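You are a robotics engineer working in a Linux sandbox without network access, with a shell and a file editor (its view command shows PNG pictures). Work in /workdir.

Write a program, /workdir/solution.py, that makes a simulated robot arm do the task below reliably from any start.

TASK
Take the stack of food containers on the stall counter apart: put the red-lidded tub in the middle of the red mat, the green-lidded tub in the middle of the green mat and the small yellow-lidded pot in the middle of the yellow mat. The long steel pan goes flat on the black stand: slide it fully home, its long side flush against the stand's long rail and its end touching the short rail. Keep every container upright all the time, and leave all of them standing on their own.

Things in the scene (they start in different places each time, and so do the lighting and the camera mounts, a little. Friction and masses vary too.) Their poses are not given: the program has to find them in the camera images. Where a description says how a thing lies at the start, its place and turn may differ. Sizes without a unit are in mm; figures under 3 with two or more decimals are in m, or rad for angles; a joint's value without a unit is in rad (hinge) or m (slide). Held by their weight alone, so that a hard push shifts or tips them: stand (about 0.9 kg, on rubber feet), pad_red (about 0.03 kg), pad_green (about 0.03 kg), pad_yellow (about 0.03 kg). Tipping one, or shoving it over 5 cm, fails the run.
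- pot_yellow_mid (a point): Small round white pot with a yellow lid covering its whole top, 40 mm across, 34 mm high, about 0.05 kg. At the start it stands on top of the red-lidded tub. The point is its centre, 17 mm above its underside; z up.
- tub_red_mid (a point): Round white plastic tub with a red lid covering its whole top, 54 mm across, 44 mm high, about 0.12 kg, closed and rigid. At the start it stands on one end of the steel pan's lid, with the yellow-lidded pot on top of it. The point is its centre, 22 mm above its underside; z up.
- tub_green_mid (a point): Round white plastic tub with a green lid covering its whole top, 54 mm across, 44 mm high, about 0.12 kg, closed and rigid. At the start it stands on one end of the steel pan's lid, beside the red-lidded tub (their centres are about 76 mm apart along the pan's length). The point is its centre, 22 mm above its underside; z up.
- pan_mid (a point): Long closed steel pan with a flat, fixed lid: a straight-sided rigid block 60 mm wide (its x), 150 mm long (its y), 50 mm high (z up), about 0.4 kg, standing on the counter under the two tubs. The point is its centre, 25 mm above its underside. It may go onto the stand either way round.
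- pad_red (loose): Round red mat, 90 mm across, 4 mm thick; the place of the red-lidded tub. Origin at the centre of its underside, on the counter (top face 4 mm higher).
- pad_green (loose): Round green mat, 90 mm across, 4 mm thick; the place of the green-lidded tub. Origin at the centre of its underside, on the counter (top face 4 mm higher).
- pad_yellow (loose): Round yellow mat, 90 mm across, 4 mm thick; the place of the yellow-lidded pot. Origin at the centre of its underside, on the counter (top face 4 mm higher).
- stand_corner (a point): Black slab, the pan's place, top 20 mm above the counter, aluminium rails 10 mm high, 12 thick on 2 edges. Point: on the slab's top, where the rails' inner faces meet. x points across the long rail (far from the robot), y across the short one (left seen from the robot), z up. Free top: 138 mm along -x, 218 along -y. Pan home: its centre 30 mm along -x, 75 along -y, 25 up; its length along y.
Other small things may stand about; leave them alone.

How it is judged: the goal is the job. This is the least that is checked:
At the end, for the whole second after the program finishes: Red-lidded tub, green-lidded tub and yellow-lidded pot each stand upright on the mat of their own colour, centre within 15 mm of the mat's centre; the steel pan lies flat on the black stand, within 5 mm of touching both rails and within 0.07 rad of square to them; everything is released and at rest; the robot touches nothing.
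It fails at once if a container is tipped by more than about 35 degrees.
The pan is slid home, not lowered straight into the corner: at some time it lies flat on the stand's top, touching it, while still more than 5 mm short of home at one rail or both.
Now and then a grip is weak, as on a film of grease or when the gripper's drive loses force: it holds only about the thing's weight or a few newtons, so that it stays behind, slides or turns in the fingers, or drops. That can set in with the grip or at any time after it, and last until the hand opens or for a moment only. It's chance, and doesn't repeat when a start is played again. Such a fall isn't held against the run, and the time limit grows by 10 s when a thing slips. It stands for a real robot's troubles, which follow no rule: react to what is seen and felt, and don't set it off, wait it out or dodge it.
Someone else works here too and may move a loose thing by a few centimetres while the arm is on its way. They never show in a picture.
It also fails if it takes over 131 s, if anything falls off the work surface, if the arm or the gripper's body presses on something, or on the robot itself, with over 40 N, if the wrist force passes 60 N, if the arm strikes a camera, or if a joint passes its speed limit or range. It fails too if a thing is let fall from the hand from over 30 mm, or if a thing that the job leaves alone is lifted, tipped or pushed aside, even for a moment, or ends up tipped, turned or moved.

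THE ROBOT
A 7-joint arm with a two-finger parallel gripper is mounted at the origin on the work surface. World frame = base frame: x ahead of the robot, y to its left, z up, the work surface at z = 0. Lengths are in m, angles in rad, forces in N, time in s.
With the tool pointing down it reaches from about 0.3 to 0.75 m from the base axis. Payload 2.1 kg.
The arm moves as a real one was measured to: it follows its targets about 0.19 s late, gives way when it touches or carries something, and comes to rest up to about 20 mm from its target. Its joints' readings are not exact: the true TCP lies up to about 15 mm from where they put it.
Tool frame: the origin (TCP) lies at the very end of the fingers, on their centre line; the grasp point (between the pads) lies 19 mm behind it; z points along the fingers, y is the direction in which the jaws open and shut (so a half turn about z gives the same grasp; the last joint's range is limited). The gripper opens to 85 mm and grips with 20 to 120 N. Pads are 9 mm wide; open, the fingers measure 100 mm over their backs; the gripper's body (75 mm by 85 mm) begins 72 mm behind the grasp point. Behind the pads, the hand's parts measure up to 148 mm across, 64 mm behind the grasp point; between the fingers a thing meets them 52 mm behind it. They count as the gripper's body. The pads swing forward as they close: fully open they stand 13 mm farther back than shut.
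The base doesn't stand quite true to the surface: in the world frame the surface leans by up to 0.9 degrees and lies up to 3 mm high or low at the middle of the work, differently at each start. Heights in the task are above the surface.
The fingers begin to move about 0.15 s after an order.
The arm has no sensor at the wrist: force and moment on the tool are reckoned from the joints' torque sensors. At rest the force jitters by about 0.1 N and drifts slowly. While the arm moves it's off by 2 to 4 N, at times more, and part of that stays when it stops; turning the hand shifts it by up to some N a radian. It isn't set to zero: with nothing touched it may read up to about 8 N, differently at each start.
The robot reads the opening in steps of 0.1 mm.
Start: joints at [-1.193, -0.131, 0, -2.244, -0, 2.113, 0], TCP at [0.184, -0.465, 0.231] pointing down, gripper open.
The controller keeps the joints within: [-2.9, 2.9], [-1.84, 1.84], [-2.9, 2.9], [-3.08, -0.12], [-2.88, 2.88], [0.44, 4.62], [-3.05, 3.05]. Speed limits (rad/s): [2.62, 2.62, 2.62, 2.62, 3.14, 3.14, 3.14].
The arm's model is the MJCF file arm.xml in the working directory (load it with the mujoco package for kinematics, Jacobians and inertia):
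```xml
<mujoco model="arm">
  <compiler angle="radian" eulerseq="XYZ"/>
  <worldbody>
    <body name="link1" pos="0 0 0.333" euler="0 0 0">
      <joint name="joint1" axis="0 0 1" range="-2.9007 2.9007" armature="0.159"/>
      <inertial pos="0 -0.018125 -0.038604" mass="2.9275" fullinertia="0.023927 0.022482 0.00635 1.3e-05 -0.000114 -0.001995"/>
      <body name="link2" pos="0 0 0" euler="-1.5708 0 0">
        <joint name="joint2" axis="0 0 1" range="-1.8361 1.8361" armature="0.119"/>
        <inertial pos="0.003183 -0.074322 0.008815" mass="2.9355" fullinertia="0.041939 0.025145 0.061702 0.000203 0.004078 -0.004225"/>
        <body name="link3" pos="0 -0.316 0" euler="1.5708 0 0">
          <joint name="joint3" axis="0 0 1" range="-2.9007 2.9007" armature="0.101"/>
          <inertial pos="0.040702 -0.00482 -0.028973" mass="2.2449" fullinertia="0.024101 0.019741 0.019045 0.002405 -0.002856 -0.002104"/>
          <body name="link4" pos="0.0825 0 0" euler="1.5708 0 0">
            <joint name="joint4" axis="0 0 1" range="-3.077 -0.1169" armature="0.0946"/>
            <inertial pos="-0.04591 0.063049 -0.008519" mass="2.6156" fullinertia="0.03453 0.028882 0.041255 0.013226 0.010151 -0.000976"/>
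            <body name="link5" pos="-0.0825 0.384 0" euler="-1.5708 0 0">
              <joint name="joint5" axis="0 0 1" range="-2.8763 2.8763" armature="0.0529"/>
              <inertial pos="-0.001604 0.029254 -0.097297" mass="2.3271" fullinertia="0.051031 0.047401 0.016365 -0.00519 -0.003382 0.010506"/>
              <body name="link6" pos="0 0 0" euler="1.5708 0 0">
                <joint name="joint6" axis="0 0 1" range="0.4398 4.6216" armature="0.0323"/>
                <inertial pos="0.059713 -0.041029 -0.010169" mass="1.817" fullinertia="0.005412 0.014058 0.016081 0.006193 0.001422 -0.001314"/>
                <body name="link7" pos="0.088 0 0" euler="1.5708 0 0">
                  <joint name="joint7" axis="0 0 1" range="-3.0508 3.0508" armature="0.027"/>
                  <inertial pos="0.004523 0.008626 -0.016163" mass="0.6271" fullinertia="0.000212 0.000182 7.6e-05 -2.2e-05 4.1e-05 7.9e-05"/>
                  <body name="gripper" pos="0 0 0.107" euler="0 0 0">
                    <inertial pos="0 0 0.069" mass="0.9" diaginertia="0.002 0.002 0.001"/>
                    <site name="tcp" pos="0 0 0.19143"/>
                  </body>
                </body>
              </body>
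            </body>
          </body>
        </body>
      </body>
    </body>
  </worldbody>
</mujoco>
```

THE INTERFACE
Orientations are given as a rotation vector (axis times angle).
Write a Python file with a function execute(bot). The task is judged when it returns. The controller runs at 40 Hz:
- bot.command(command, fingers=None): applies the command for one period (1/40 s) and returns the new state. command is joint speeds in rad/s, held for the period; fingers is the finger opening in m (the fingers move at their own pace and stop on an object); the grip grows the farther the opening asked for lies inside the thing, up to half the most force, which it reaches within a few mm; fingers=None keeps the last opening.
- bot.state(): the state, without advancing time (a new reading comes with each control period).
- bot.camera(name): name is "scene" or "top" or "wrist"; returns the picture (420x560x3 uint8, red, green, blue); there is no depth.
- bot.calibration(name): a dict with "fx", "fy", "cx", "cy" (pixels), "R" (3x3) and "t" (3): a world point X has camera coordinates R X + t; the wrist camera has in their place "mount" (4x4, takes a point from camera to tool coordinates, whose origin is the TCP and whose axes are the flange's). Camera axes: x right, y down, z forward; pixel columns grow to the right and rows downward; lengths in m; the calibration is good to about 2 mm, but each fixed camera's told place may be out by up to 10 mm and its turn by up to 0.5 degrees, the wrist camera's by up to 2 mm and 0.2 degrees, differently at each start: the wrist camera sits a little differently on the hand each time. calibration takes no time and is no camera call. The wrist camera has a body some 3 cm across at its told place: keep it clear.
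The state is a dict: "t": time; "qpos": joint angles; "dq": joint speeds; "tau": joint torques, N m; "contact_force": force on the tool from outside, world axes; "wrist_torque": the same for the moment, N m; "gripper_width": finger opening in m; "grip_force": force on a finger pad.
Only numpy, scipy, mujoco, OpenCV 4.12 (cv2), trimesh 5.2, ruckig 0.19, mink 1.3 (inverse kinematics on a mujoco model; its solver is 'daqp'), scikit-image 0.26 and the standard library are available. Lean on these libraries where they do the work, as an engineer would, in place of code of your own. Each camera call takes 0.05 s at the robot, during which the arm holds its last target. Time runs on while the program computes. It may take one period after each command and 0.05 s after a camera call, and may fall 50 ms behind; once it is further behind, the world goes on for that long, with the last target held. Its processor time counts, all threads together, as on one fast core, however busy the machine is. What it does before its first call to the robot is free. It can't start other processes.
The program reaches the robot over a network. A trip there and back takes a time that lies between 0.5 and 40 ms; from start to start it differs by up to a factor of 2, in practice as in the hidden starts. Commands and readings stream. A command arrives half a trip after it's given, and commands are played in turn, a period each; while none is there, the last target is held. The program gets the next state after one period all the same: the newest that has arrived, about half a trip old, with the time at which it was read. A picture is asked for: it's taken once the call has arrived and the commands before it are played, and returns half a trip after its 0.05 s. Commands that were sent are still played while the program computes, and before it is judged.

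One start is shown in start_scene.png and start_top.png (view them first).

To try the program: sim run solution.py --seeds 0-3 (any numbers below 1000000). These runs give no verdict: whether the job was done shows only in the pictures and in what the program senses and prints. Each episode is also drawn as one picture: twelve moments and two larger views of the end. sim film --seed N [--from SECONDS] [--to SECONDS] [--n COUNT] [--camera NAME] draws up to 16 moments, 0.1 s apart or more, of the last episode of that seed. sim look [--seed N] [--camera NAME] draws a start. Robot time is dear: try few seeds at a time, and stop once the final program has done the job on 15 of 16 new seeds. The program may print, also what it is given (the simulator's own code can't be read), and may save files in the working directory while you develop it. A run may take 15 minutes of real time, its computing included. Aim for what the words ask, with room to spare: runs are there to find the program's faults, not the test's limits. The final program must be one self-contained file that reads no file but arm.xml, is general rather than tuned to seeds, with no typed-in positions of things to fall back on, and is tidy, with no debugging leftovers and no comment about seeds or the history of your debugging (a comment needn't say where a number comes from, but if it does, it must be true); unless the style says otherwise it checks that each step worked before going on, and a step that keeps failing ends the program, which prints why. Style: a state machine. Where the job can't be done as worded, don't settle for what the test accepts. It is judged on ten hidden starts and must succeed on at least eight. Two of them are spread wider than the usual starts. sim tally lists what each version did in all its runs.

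```bash
cd /workdir; ls -la; sim --help; nproc; python -V
```

View /workdir/start_scene.png

View /workdir/start_top.png

```text
total 632
drwxr-xr-x  3 agent agent   4096 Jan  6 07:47 .
drwxr-xr-x 23 root  root    4096 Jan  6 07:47 ..
-rw-r--r--  1 agent agent   2520 Jan  1  1970 arm.xml
drwxr-xr-x  2 agent agent   4096 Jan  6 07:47 pics
-rw-r--r--  1 agent agent 312699 Jan  1  1970 start_scene.png
-rw-r--r--  1 agent agent 313145 Jan  1  1970 start_top.png
usage: sim [-h] {run,look,film,tally} ...

positional arguments:
  {run,look,film,tally}

options:
  -h, --help            show this help message and exit
4
Python 3.13.15
```

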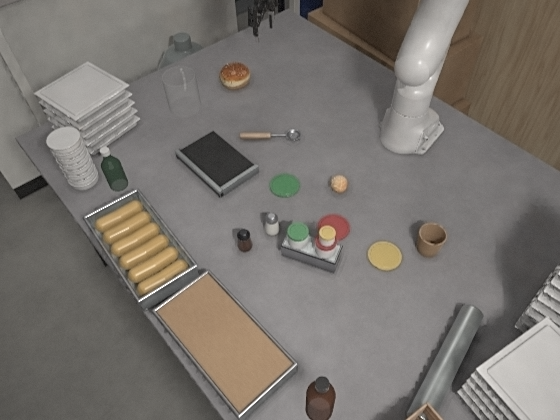

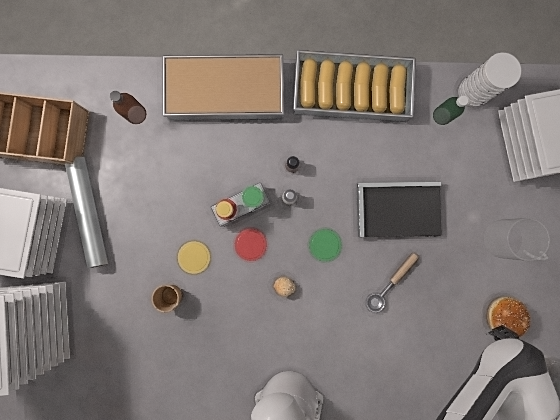

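```bash
cd /workdir; for c in run look film tally; do sim $c --help; done; sim tally; ls pics; for s in 0 1 2 3 4 5; do sim look --seed $s --camera top; done; sim look --seed 0 --camera wrist
```

```text
usage: sim run [-h] [--seeds SEEDS] [--film] program

positional arguments:
  program

options:
  -h, --help     show this help message and exit
  --seeds SEEDS
  --film
usage: sim look [-h] [--seed SEED] [--camera CAMERA]

options:
  -h, --help       show this help message and exit
  --seed SEED
  --camera CAMERA
usage: sim film [-h] [--seed SEED] [--from START] [--to STOP] [--n N]
                [--camera CAMERA]

options:
  -h, --help       show this help message and exit
  --seed SEED
  --from START
  --to STOP
  --n N
  --camera CAMERA
usage: sim tally [-h] [program]

positional arguments:
  program

options:
  -h, --help  show this help message and exit
no runs yet
picture: /workdir/pics/look_1.png
picture: /workdir/pics/look_2.png
picture: /workdir/pics/look_3.png
picture: /workdir/pics/look_4.png
picture: /workdir/pics/look_5.png
picture: /workdir/pics/look_6.png
picture: /workdir/pics/look_7.png
```

```bash
cd /workdir; for s in 6 7 8 9 10 11; do sim look --seed $s --camera top; done; python -c "
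import cv2,numpy as np
im=[cv2.imread(f'pics/look_{i}.png') for i in [1,2,3,4,5,6,8,9,10,11,12,13]]
print(im[0].shape)
cv2.imwrite('m.png',np.vstack([np.hstack(im[i:i+3]) for i in range(0,12,3)]))"
```

View /workdir/m.png

View /workdir/pics/look_7.png

```text
picture: /workdir/pics/look_8.png
picture: /workdir/pics/look_9.png
picture: /workdir/pics/look_10.png
picture: /workdir/pics/look_11.png
picture: /workdir/pics/look_12.png
picture: /workdir/pics/look_13.png
(420, 560, 3)
```

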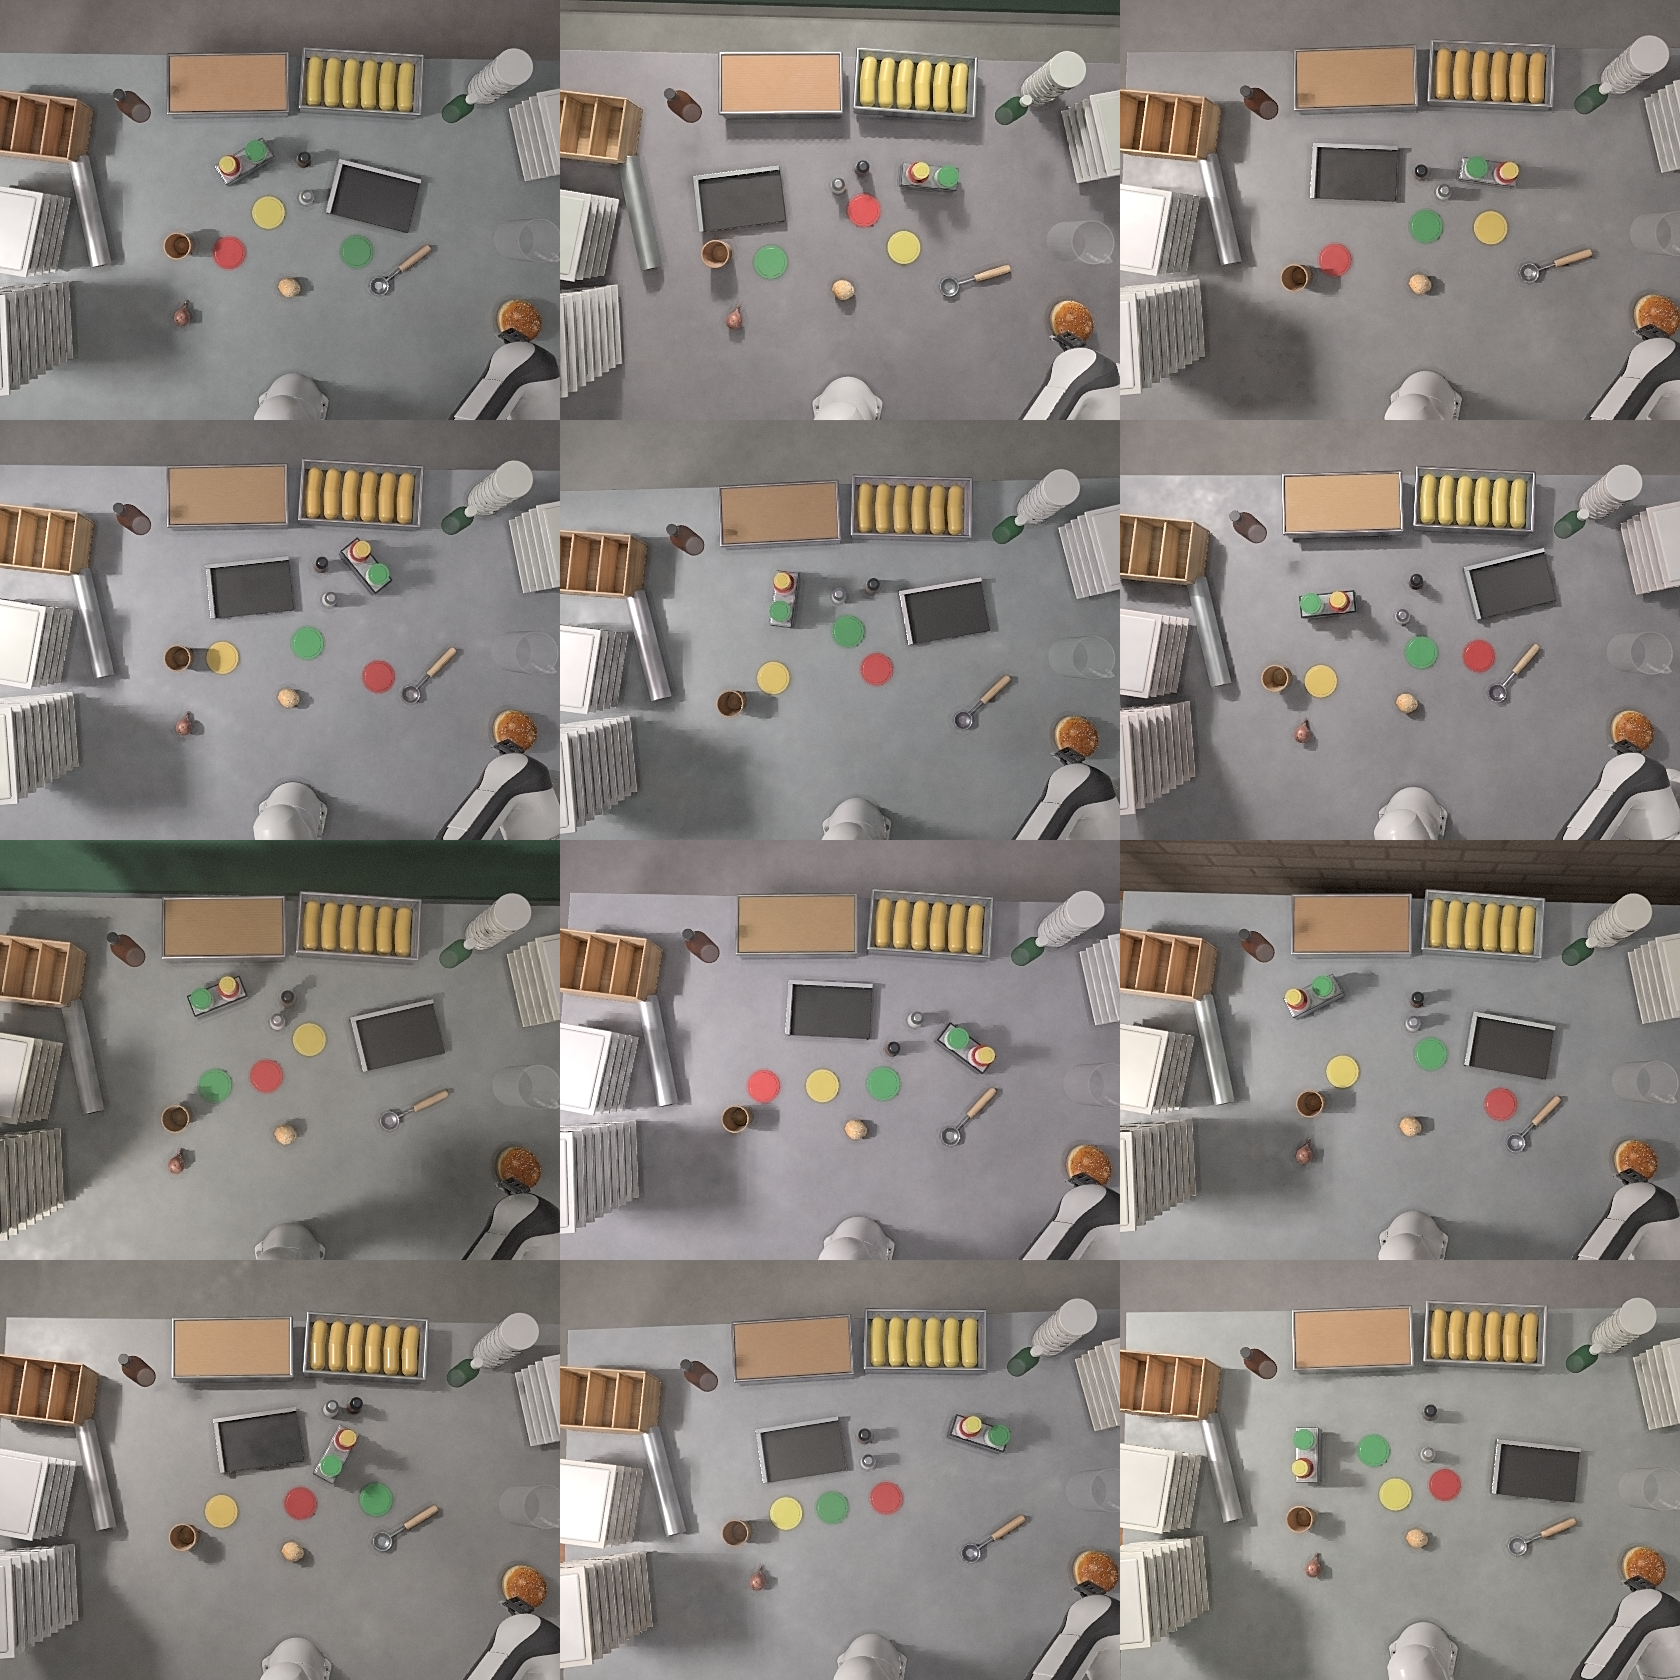

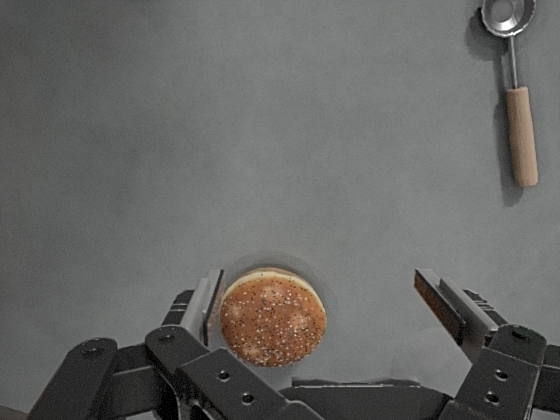

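```bash
cd /workdir; mkdir -p d; cat > probe0.py <<'E'
import numpy as np, pickle
def execute(bot):
    np.set_printoptions(precision=4,suppress=True)
    for n in ['scene','top','wrist']: print(n,bot.calibration(n))
    print(bot.state())
    import mujoco
    m=mujoco.MjModel.from_xml_path('arm.xml');d=mujoco.MjData(m);d.qpos[:]=bot.state()['qpos'];mujoco.mj_forward(m,d)
    print(d.site_xpos,d.site_xmat.reshape(3,3))
    pickle.dump({n:(bot.calibration(n),bot.camera(n)) for n in ['scene','top','wrist']},open('d/p0.pkl','wb'))
E
sim run probe0.py --seeds 0; ls d pics
```

```text
seed 0: ran (1.45 s)
  peaks (forces smoothed over 0.04 s; joint_speed as a share of its limit): {'wrist_N': 0.06, 'joint_speed': 0.0}
  printed:
    scene {'fx': 484.45853885587513, 'fy': 484.45853885587513, 'cx': 285.4027973089929, 'cy': 206.08234927795579, 'R': array([[-0.7467,  0.6649,  0.0155],
           [ 0.5168,  0.5947, -0.6158],
           [-0.4187, -0.4518, -0.7878]]), 't': array([ 0.3559, -0.2236,  1.5949])}
    top {'fx': 448.96688117558296, 'fy': 448.96688117558296, 'cx': 284.57637490992744, 'cy': 206.42719440485516, 'R': array([[ 0.0083, -0.9999, -0.0097],
           [-0.9983, -0.0077, -0.0577],
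           [ 0.0576,  0.0102, -0.9983]]), 't': array([0.0273, 0.5235, 1.22  ])}
    wrist {'fx': 380.1471660804914, 'fy': 380.1471660804914, 'cx': 278.15608967450254, 'cy': 208.32433002701384, 'mount': array([[ 0.0001,  0.9656,  0.2599, -0.0739],
           [-1.    ,  0.0001, -0.0002,  0.0165],
           [-0.0002, -0.2599,  0.9656, -0.1728],
           [ 0.    ,  0.    ,  0.    ,  1.    ]])}
    {'t': 0.0, 'qpos': array([-1.193 , -0.1279,  0.    , -2.2487, -0.    ,  2.1122,  0.    ]), 'dq': array([-0.0007,  0.0001, -0.0005,  0.0005,  0.0004,  0.0009, -0.0008]), 'tau': array([ -1.8   , -29.7872,  -1.9278,  27.1879,   0.3401,   3.6927,
             0.1059]), 'contact_force': array([ 2.2861,  2.912 , -4.783 ]), 'wrist_torque': array([ 0.4497, -0.1535,  0.1202]), 'grip_force': 0.0, 'gripper_width': 0.08536}
    [[ 0.1835 -0.4623  0.2274]] [[ 0.3689 -0.9295 -0.0032]
     [-0.9294 -0.3689  0.0081]
     [-0.0087 -0.     -1.    ]]
1 run
d:
p0.pkl

pics:
look_1.png
look_10.png
look_11.png
look_12.png
look_13.png
look_2.png
look_3.png
look_4.png
look_5.png
look_6.png
look_7.png
look_8.png
look_9.png
```

```bash
cd /workdir; cat > probe1.py <<'E'
import numpy as np, pickle, mujoco, mink, cv2, time
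from scipy.spatial.transform import Rotation as Rot
m=mujoco.MjModel.from_xml_path('arm.xml')
cfg=mink.Configuration(m)
task=mink.FrameTask('tcp','site',1.0,0.5)
post=mink.PostureTask(m,1e-2); post.set_target(np.array([0,0.2,0,-2.1,0,2.3,0.]))
def Rd(yaw): return Rot.from_euler('z',yaw).as_matrix()@np.diag([1,-1,-1.])
def ik(p):
    task.set_target(mink.SE3.from_rotation_and_translation(mink.SO3.from_matrix(Rd(p[3])),p[:3]))
    for i in range(2):
        cfg.integrate_inplace(mink.solve_ik(cfg,[task,post],1.0,'daqp',1e-6),1.0)
    return cfg.q.copy()
def execute(bot):
    s=bot.state(); cfg.update(s['qpos'])
    T=cfg.get_transform_frame_to_world('tcp','site').as_matrix()
    P=np.r_[T[:3,3],np.arctan2(T[1,0],T[0,0])]
    qt=s['qpos'].copy(); log=[]; pics=[]
    def step(q,f=None):
        nonlocal qt,s
        v=np.clip((q-qt)*40,-1.5,1.5); qt=qt+v/40
        s=bot.command(v,f); log.append(dict(s,qt=qt.copy(),P=Pc.copy()))
    Pc=P
    def go(G,T,rest=1.0,f=None):
        nonlocal P,Pc
        G=np.array(G,float); n=int(T*40)
        for i in range(1,n+1):
            u=i/n; u=u**3*(10-15*u+6*u*u); Pc=P+(G-P)*u; step(ik(Pc),f)
        P=G
        for i in range(int(rest*40)): step(qt,f)
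    def snap(): pics.append((s,bot.camera('wrist'),bot.camera('top'),bot.camera('scene')))
    snap()
    go([0.45,0.0,0.27,0],2.5); snap()
    go([0.62,0.14,0.24,0],1.5); snap()
    go([0.62,0.14,0.17,0.5],1.5); snap()
    go([0.60,-0.2,0.2,0],2); snap()
    go([0.60,-0.2,0.12,0],1); snap()
    go([0.45,-0.18,0.12,0],1.5); snap()
    go([0.47,-0.18,0.12,0],4); 
    go([0.45,-0.18,0.12,0],4); 
    go([0.45,-0.16,0.12,0],4,f=0.05); snap()
    go([0.45,-0.18,0.12,0],4,f=0.0); snap()
    go([0.45,-0.18,0.06,0],3); snap()
    go([0.45,-0.18,-0.035,0],6); snap()
    go([0.45,-0.18,0.1,0],2,f=0.085); snap()
    pickle.dump((log,pics,{n:bot.calibration(n) for n in ['scene','top','wrist']}),open('d/p1.pkl','wb'))
E
sed -i 's/-0.035,0\],6/-0.012,0],5/' probe1.py
sim run probe1.py --seeds 0
cat > an1.py <<'E'
import pickle,numpy as np,mujoco,cv2
log,pics,cal=pickle.load(open('d/p1.pkl','rb'))
im=[p[1][...,::-1] for p in pics]
while len(im)%3: im.append(im[0]*0)
cv2.imwrite('m.png',np.vstack([np.hstack(im[i:i+3]) for i in range(0,len(im),3)]))
E
python an1.py; python -c "import matplotlib; print(matplotlib.__version__)"
```

View /workdir/m.png

```text
seed 0: ran (52.24 s, 0.12 s of it while the program computed)
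  peaks (forces smoothed over 0.04 s; joint_speed as a share of its limit): {'wrist_N': 13.07, 'joint_speed': 0.55}
seed 0 drawn, picture: /workdir/pics/film_2_0.png
1 run
Traceback (most recent call last):
  File "<string>", line 1, in <module>
    import matplotlib; print(matplotlib.__version__)
    ^^^^^^^^^^^^^^^^^
ModuleNotFoundError: No module named 'matplotlib'
```

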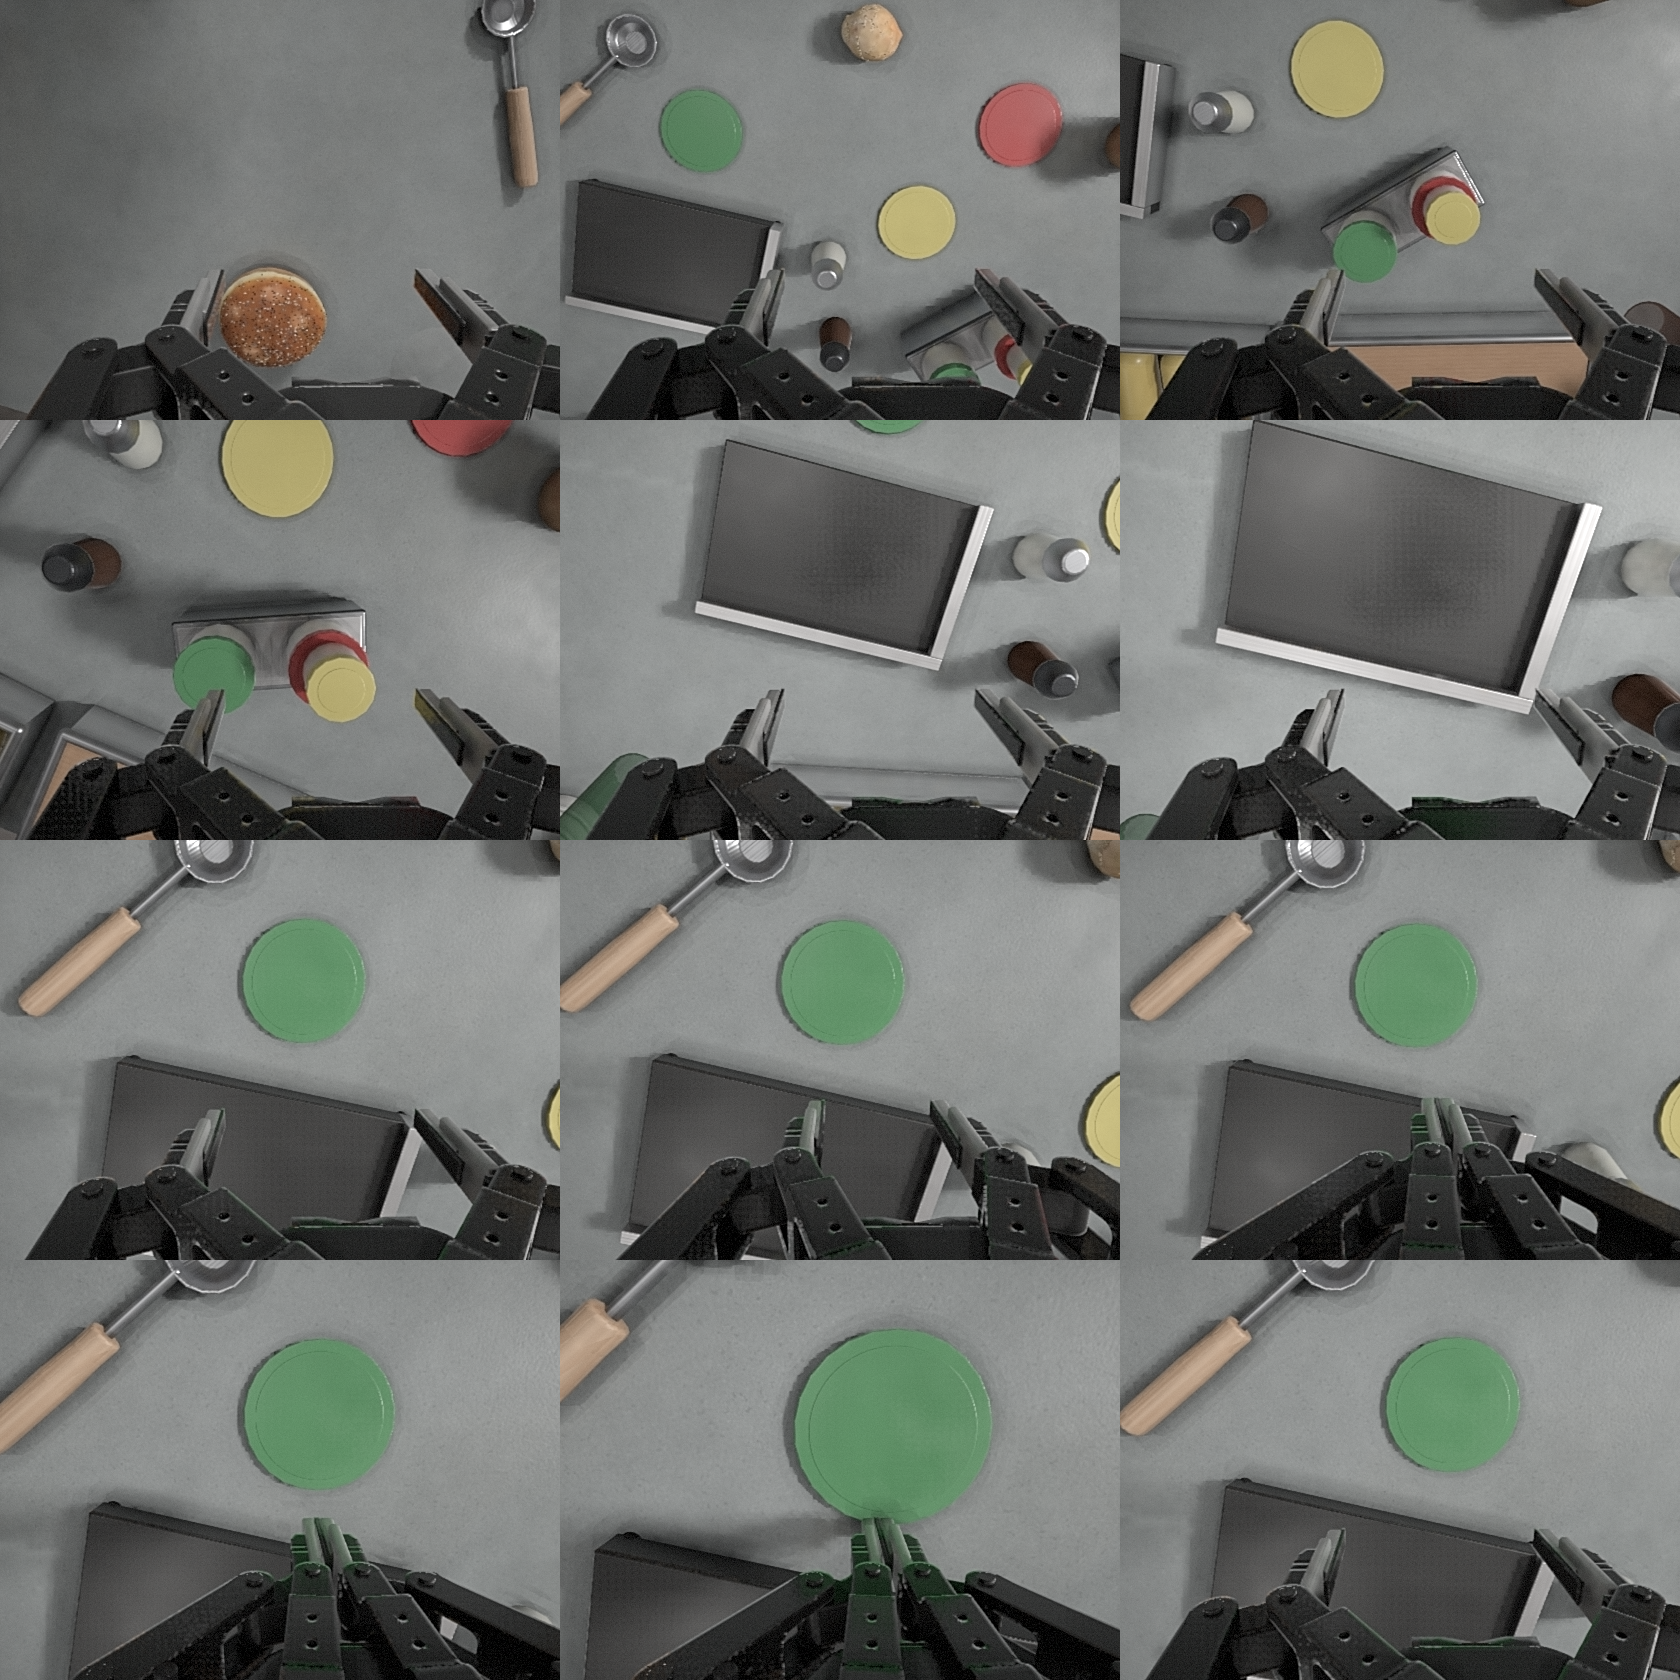

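```bash
cd /workdir; cat > util.py <<'E'
import numpy as np,cv2,mujoco
m=mujoco.MjModel.from_xml_path('arm.xml');d=mujoco.MjData(m)
def fk(q):
    d.qpos[:]=q;mujoco.mj_kinematics(m,d);T=np.eye(4);T[:3,3]=d.site_xpos[0];T[:3,:3]=d.site_xmat[0].reshape(3,3);return T
COL=[(0,0,220),(0,160,0),(220,0,0),(0,160,200),(200,0,200),(200,160,0),(0,0,0)]
def plot(t,panels,fn='m.png',W=1600,H=240):
    out=[]
    for name,Y in panels:
        Y=np.asarray(Y,float).reshape(len(t),-1);im=np.full((H,W,3),255,np.uint8);lo,hi=np.nanmin(Y),np.nanmax(Y);hi+=1e-9
        X=lambda x:60+(x-t[0])/(t[-1]-t[0])*(W-70); V=lambda y:H-15-(y-lo)/(hi-lo)*(H-30)
        st=10**np.floor(np.log10((hi-lo)/2)); st*= 2 if (hi-lo)/st>10 else 1
        for y in np.arange(np.ceil(lo/st)*st,hi,st):
            cv2.line(im,(60,int(V(y))),(W,int(V(y))),(220,)*3);cv2.putText(im,'%.4g'%(round(y,9)),(2,int(V(y))),0,.4,(0,0,0))
        for x in np.arange(np.ceil(t[0]),t[-1],max(1,int((t[-1]-t[0])/30))):
            cv2.line(im,(int(X(x)),0),(int(X(x)),H),(220,)*3);cv2.putText(im,'%d'%x,(int(X(x)),H-2),0,.4,(0,0,0))
        for k in range(Y.shape[1]): cv2.polylines(im,[np.c_[X(t),V(Y[:,k])].astype(np.int32)],False,COL[k%7],1,cv2.LINE_AA)
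        cv2.putText(im,name,(70,14),0,.5,(0,0,0));out.append(im)
    cv2.imwrite(fn,np.vstack(out))
def mont(im,n=3,fn='m.png'):
    im=list(im)
    while len(im)%n: im.append(im[0]*0)
    cv2.imwrite(fn,np.vstack([np.hstack(im[i:i+n]) for i in range(0,len(im),n)]))
E
cat > an1.py <<'E'
import pickle
from util import *
np.set_printoptions(precision=4,suppress=True,linewidth=150)
log,pics,cal=pickle.load(open('d/p1.pkl','rb'))
A=lambda k:np.array([l[k] for l in log])
t=A('t');q=A('qpos');qt=A('qt')
p=np.array([fk(x)[:3,3] for x in q]);pt=np.array([fk(x)[:3,3] for x in qt])
ptd=np.array([np.interp(t-0.19,t,pt[:,k]) for k in range(3)]).T
qtd=np.array([np.interp(t-0.19,t,qt[:,k]) for k in range(7)]).T
plot(t,[('p',p),('err delayed mm',(p-ptd)*1e3),('qerr',q-qtd),('F',A('contact_force')),('M',A('wrist_torque')),('w',A('gripper_width')),('gf',A('grip_force'))])
E
python an1.py
```

View /workdir/m.png

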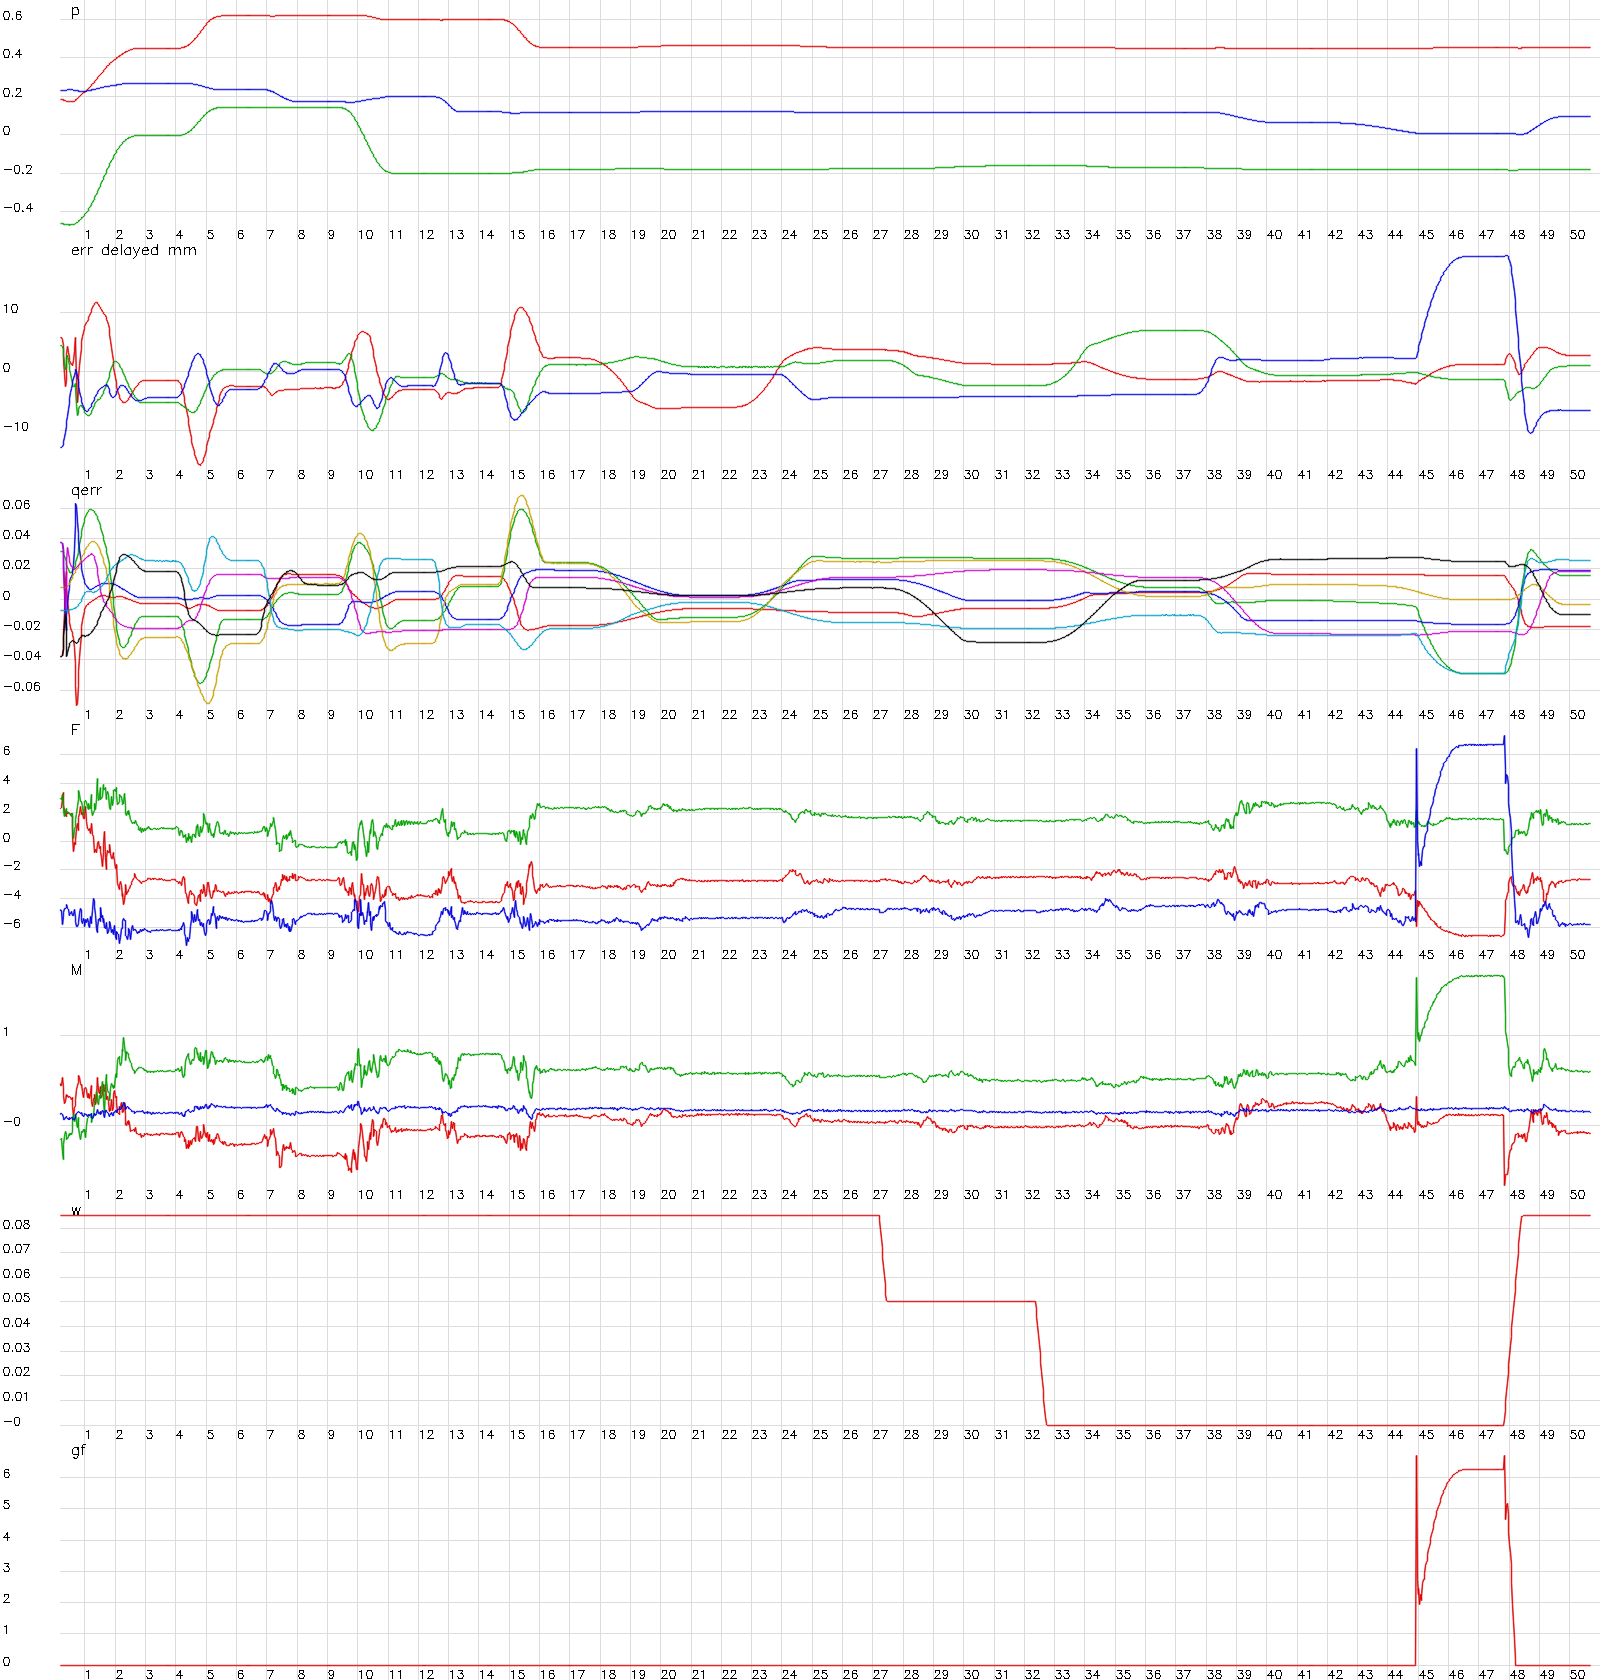

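```bash
cd /workdir; cat > id.py <<'E'
import pickle
from util import *
from scipy.signal import savgol_filter as sg
from scipy.optimize import least_squares
np.set_printoptions(precision=3,suppress=True,linewidth=150)
log,pics,cal=pickle.load(open('d/p1.pkl','rb'))
A=lambda k:np.array([l[k] for l in log])
t=A('t');q=A('qpos');qt=A('qt');dq=A('dq');F=A('contact_force')
print(np.diff(t)[:30], np.unique(np.round(np.diff(t),3),return_counts=True))
print('noise',q[680:700].std(0)*1e3,dq[680:700].std(0))
ddq=sg(dq,7,2,deriv=1,delta=.025,axis=0)
Js=[];In=[];Jf=[]
for i in range(len(t)):
    d.qpos[:]=q[i];d.qvel[:]=0;mujoco.mj_forward(m,d);J=np.zeros((6,7));mujoco.mj_jacSite(m,d,J[:3],J[3:],0);Js.append(J.copy())
    mujoco.mj_jacBody(m,d,J[:3],J[3:],m.body('gripper').id);Jf.append(J)
    r=np.zeros(7);mujoco.mj_mulM(m,d,r,ddq[i]);In.append(r)
Js=np.array(Js);In=np.array(In);Jf=np.array(Jf)
mov=np.abs(dq)>0.01; mov[t>44.7]=False; mov[t<1]=False
Kq=np.array([40,30,50,25,35,25,10.])
for nm,JJ in(('tcp',Js),('flange',Jf)):
 for dl in (0,0.025,0.05,.075):
  e=np.array([np.interp(t-dl,t,qt[:,k]) for k in range(7)]).T-q
  def res(x):
    kx=np.r_[[x[0]]*3,[x[1]]*3];kd=np.r_[[x[2]]*3,[x[3]]*3]
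    tau=Kq*e+np.einsum('nij,ni->nj',JJ,kx*np.einsum('nij,nj->ni',JJ,e)-kd*np.einsum('nij,nj->ni',JJ,dq))-x[4:11]*dq-x[11:18]*np.sign(dq)-x[18:25]-x[25]*In
    return tau[mov]
  r=least_squares(res,np.ones(26),loss='soft_l1',f_scale=.1);print(nm,dl,r.fun.std(),r.x[:4],r.x[4:11],r.x[11:18],r.x[18:25],r.x[25])
E
python id.py
```

```text
[0.025 0.025 0.025 0.025 0.025 0.025 0.025 0.025 0.025 0.025 0.025 0.025 0.025 0.025 0.025 0.025 0.025 0.025 0.025 0.025 0.025 0.025 0.025 0.025
 0.025 0.025 0.025 0.025 0.025 0.025] (array([0.025, 0.175, 0.183]), array([1949,    8,    2]))
noise [0.401 0.006 0.008 0.009 0.007 0.413 0.009] [0.    0.    0.    0.    0.    0.001 0.   ]
tcp 0 0.21266628405931037 [90.71   1.495  9.643  0.224] [8.369 7.219 7.961 7.372 6.395 3.464 1.877] [0.518 0.546 0.895 0.578 0.654 0.625 0.186] [-0.045 -0.412 -0.126  0.167  0.117  0.023  0.01 ] 0.701310705268545
tcp 0.025 0.1755810928774223 [98.647  2.334  8.548  0.301] [7.488 6.64  6.885 6.937 5.848 3.044 1.686] [0.521 0.556 0.889 0.585 0.669 0.629 0.193] [-0.027 -0.431 -0.114  0.176  0.115  0.022  0.011] 0.6029564574414884
tcp 0.05 0.1483881540450679 [104.583   3.075   6.892   0.323] [6.545 6.044 5.738 6.448 5.17  2.597 1.488] [0.524 0.558 0.882 0.59  0.682 0.631 0.198] [-0.012 -0.445 -0.101  0.183  0.112  0.023  0.01 ] 0.49965685715457536
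tcp 0.075 0.13364055679232173 [103.809   3.317   4.371   0.252] [5.554 5.437 4.542 5.883 4.318 2.085 1.271] [0.523 0.549 0.876 0.591 0.689 0.629 0.197] [-0.01  -0.447 -0.093  0.173  0.108  0.021  0.008] 0.39207155655597997
flange 0 0.17579953639295134 [264.889  10.218  37.96    2.066] [7.984 8.287 8.865 7.249 5.527 4.1   1.81 ] [0.732 0.9   0.8   0.752 0.744 0.586 0.309] [-0.05  -0.682 -0.169  0.321  0.088  0.057  0.03 ] 1.249984743740265
flange 0.025 0.1281549083009188 [302.775  13.519  37.219   2.349] [6.934 7.946 7.797 6.816 4.928 3.543 1.648] [0.761 0.943 0.777 0.775 0.784 0.607 0.347] [-0.026 -0.75  -0.141  0.374  0.075  0.065  0.031] 1.1172545882912102
flange 0.05 0.09996888743051367 [318.823  15.254  31.872   2.247] [5.999 7.496 6.701 6.314 4.201 2.92  1.453] [0.765 0.949 0.761 0.781 0.807 0.624 0.37 ] [-0.012 -0.78  -0.126  0.393  0.067  0.068  0.029] 0.9230664417634618
flange 0.075 0.09798674985411239 [297.87   14.56   22.378   1.806] [4.998 6.896 5.269 5.737 3.323 2.279 1.163] [0.741 0.897 0.76  0.755 0.799 0.629 0.371] [-0.014 -0.75  -0.122  0.357  0.067  0.061  0.026] 0.6881747360461107
```

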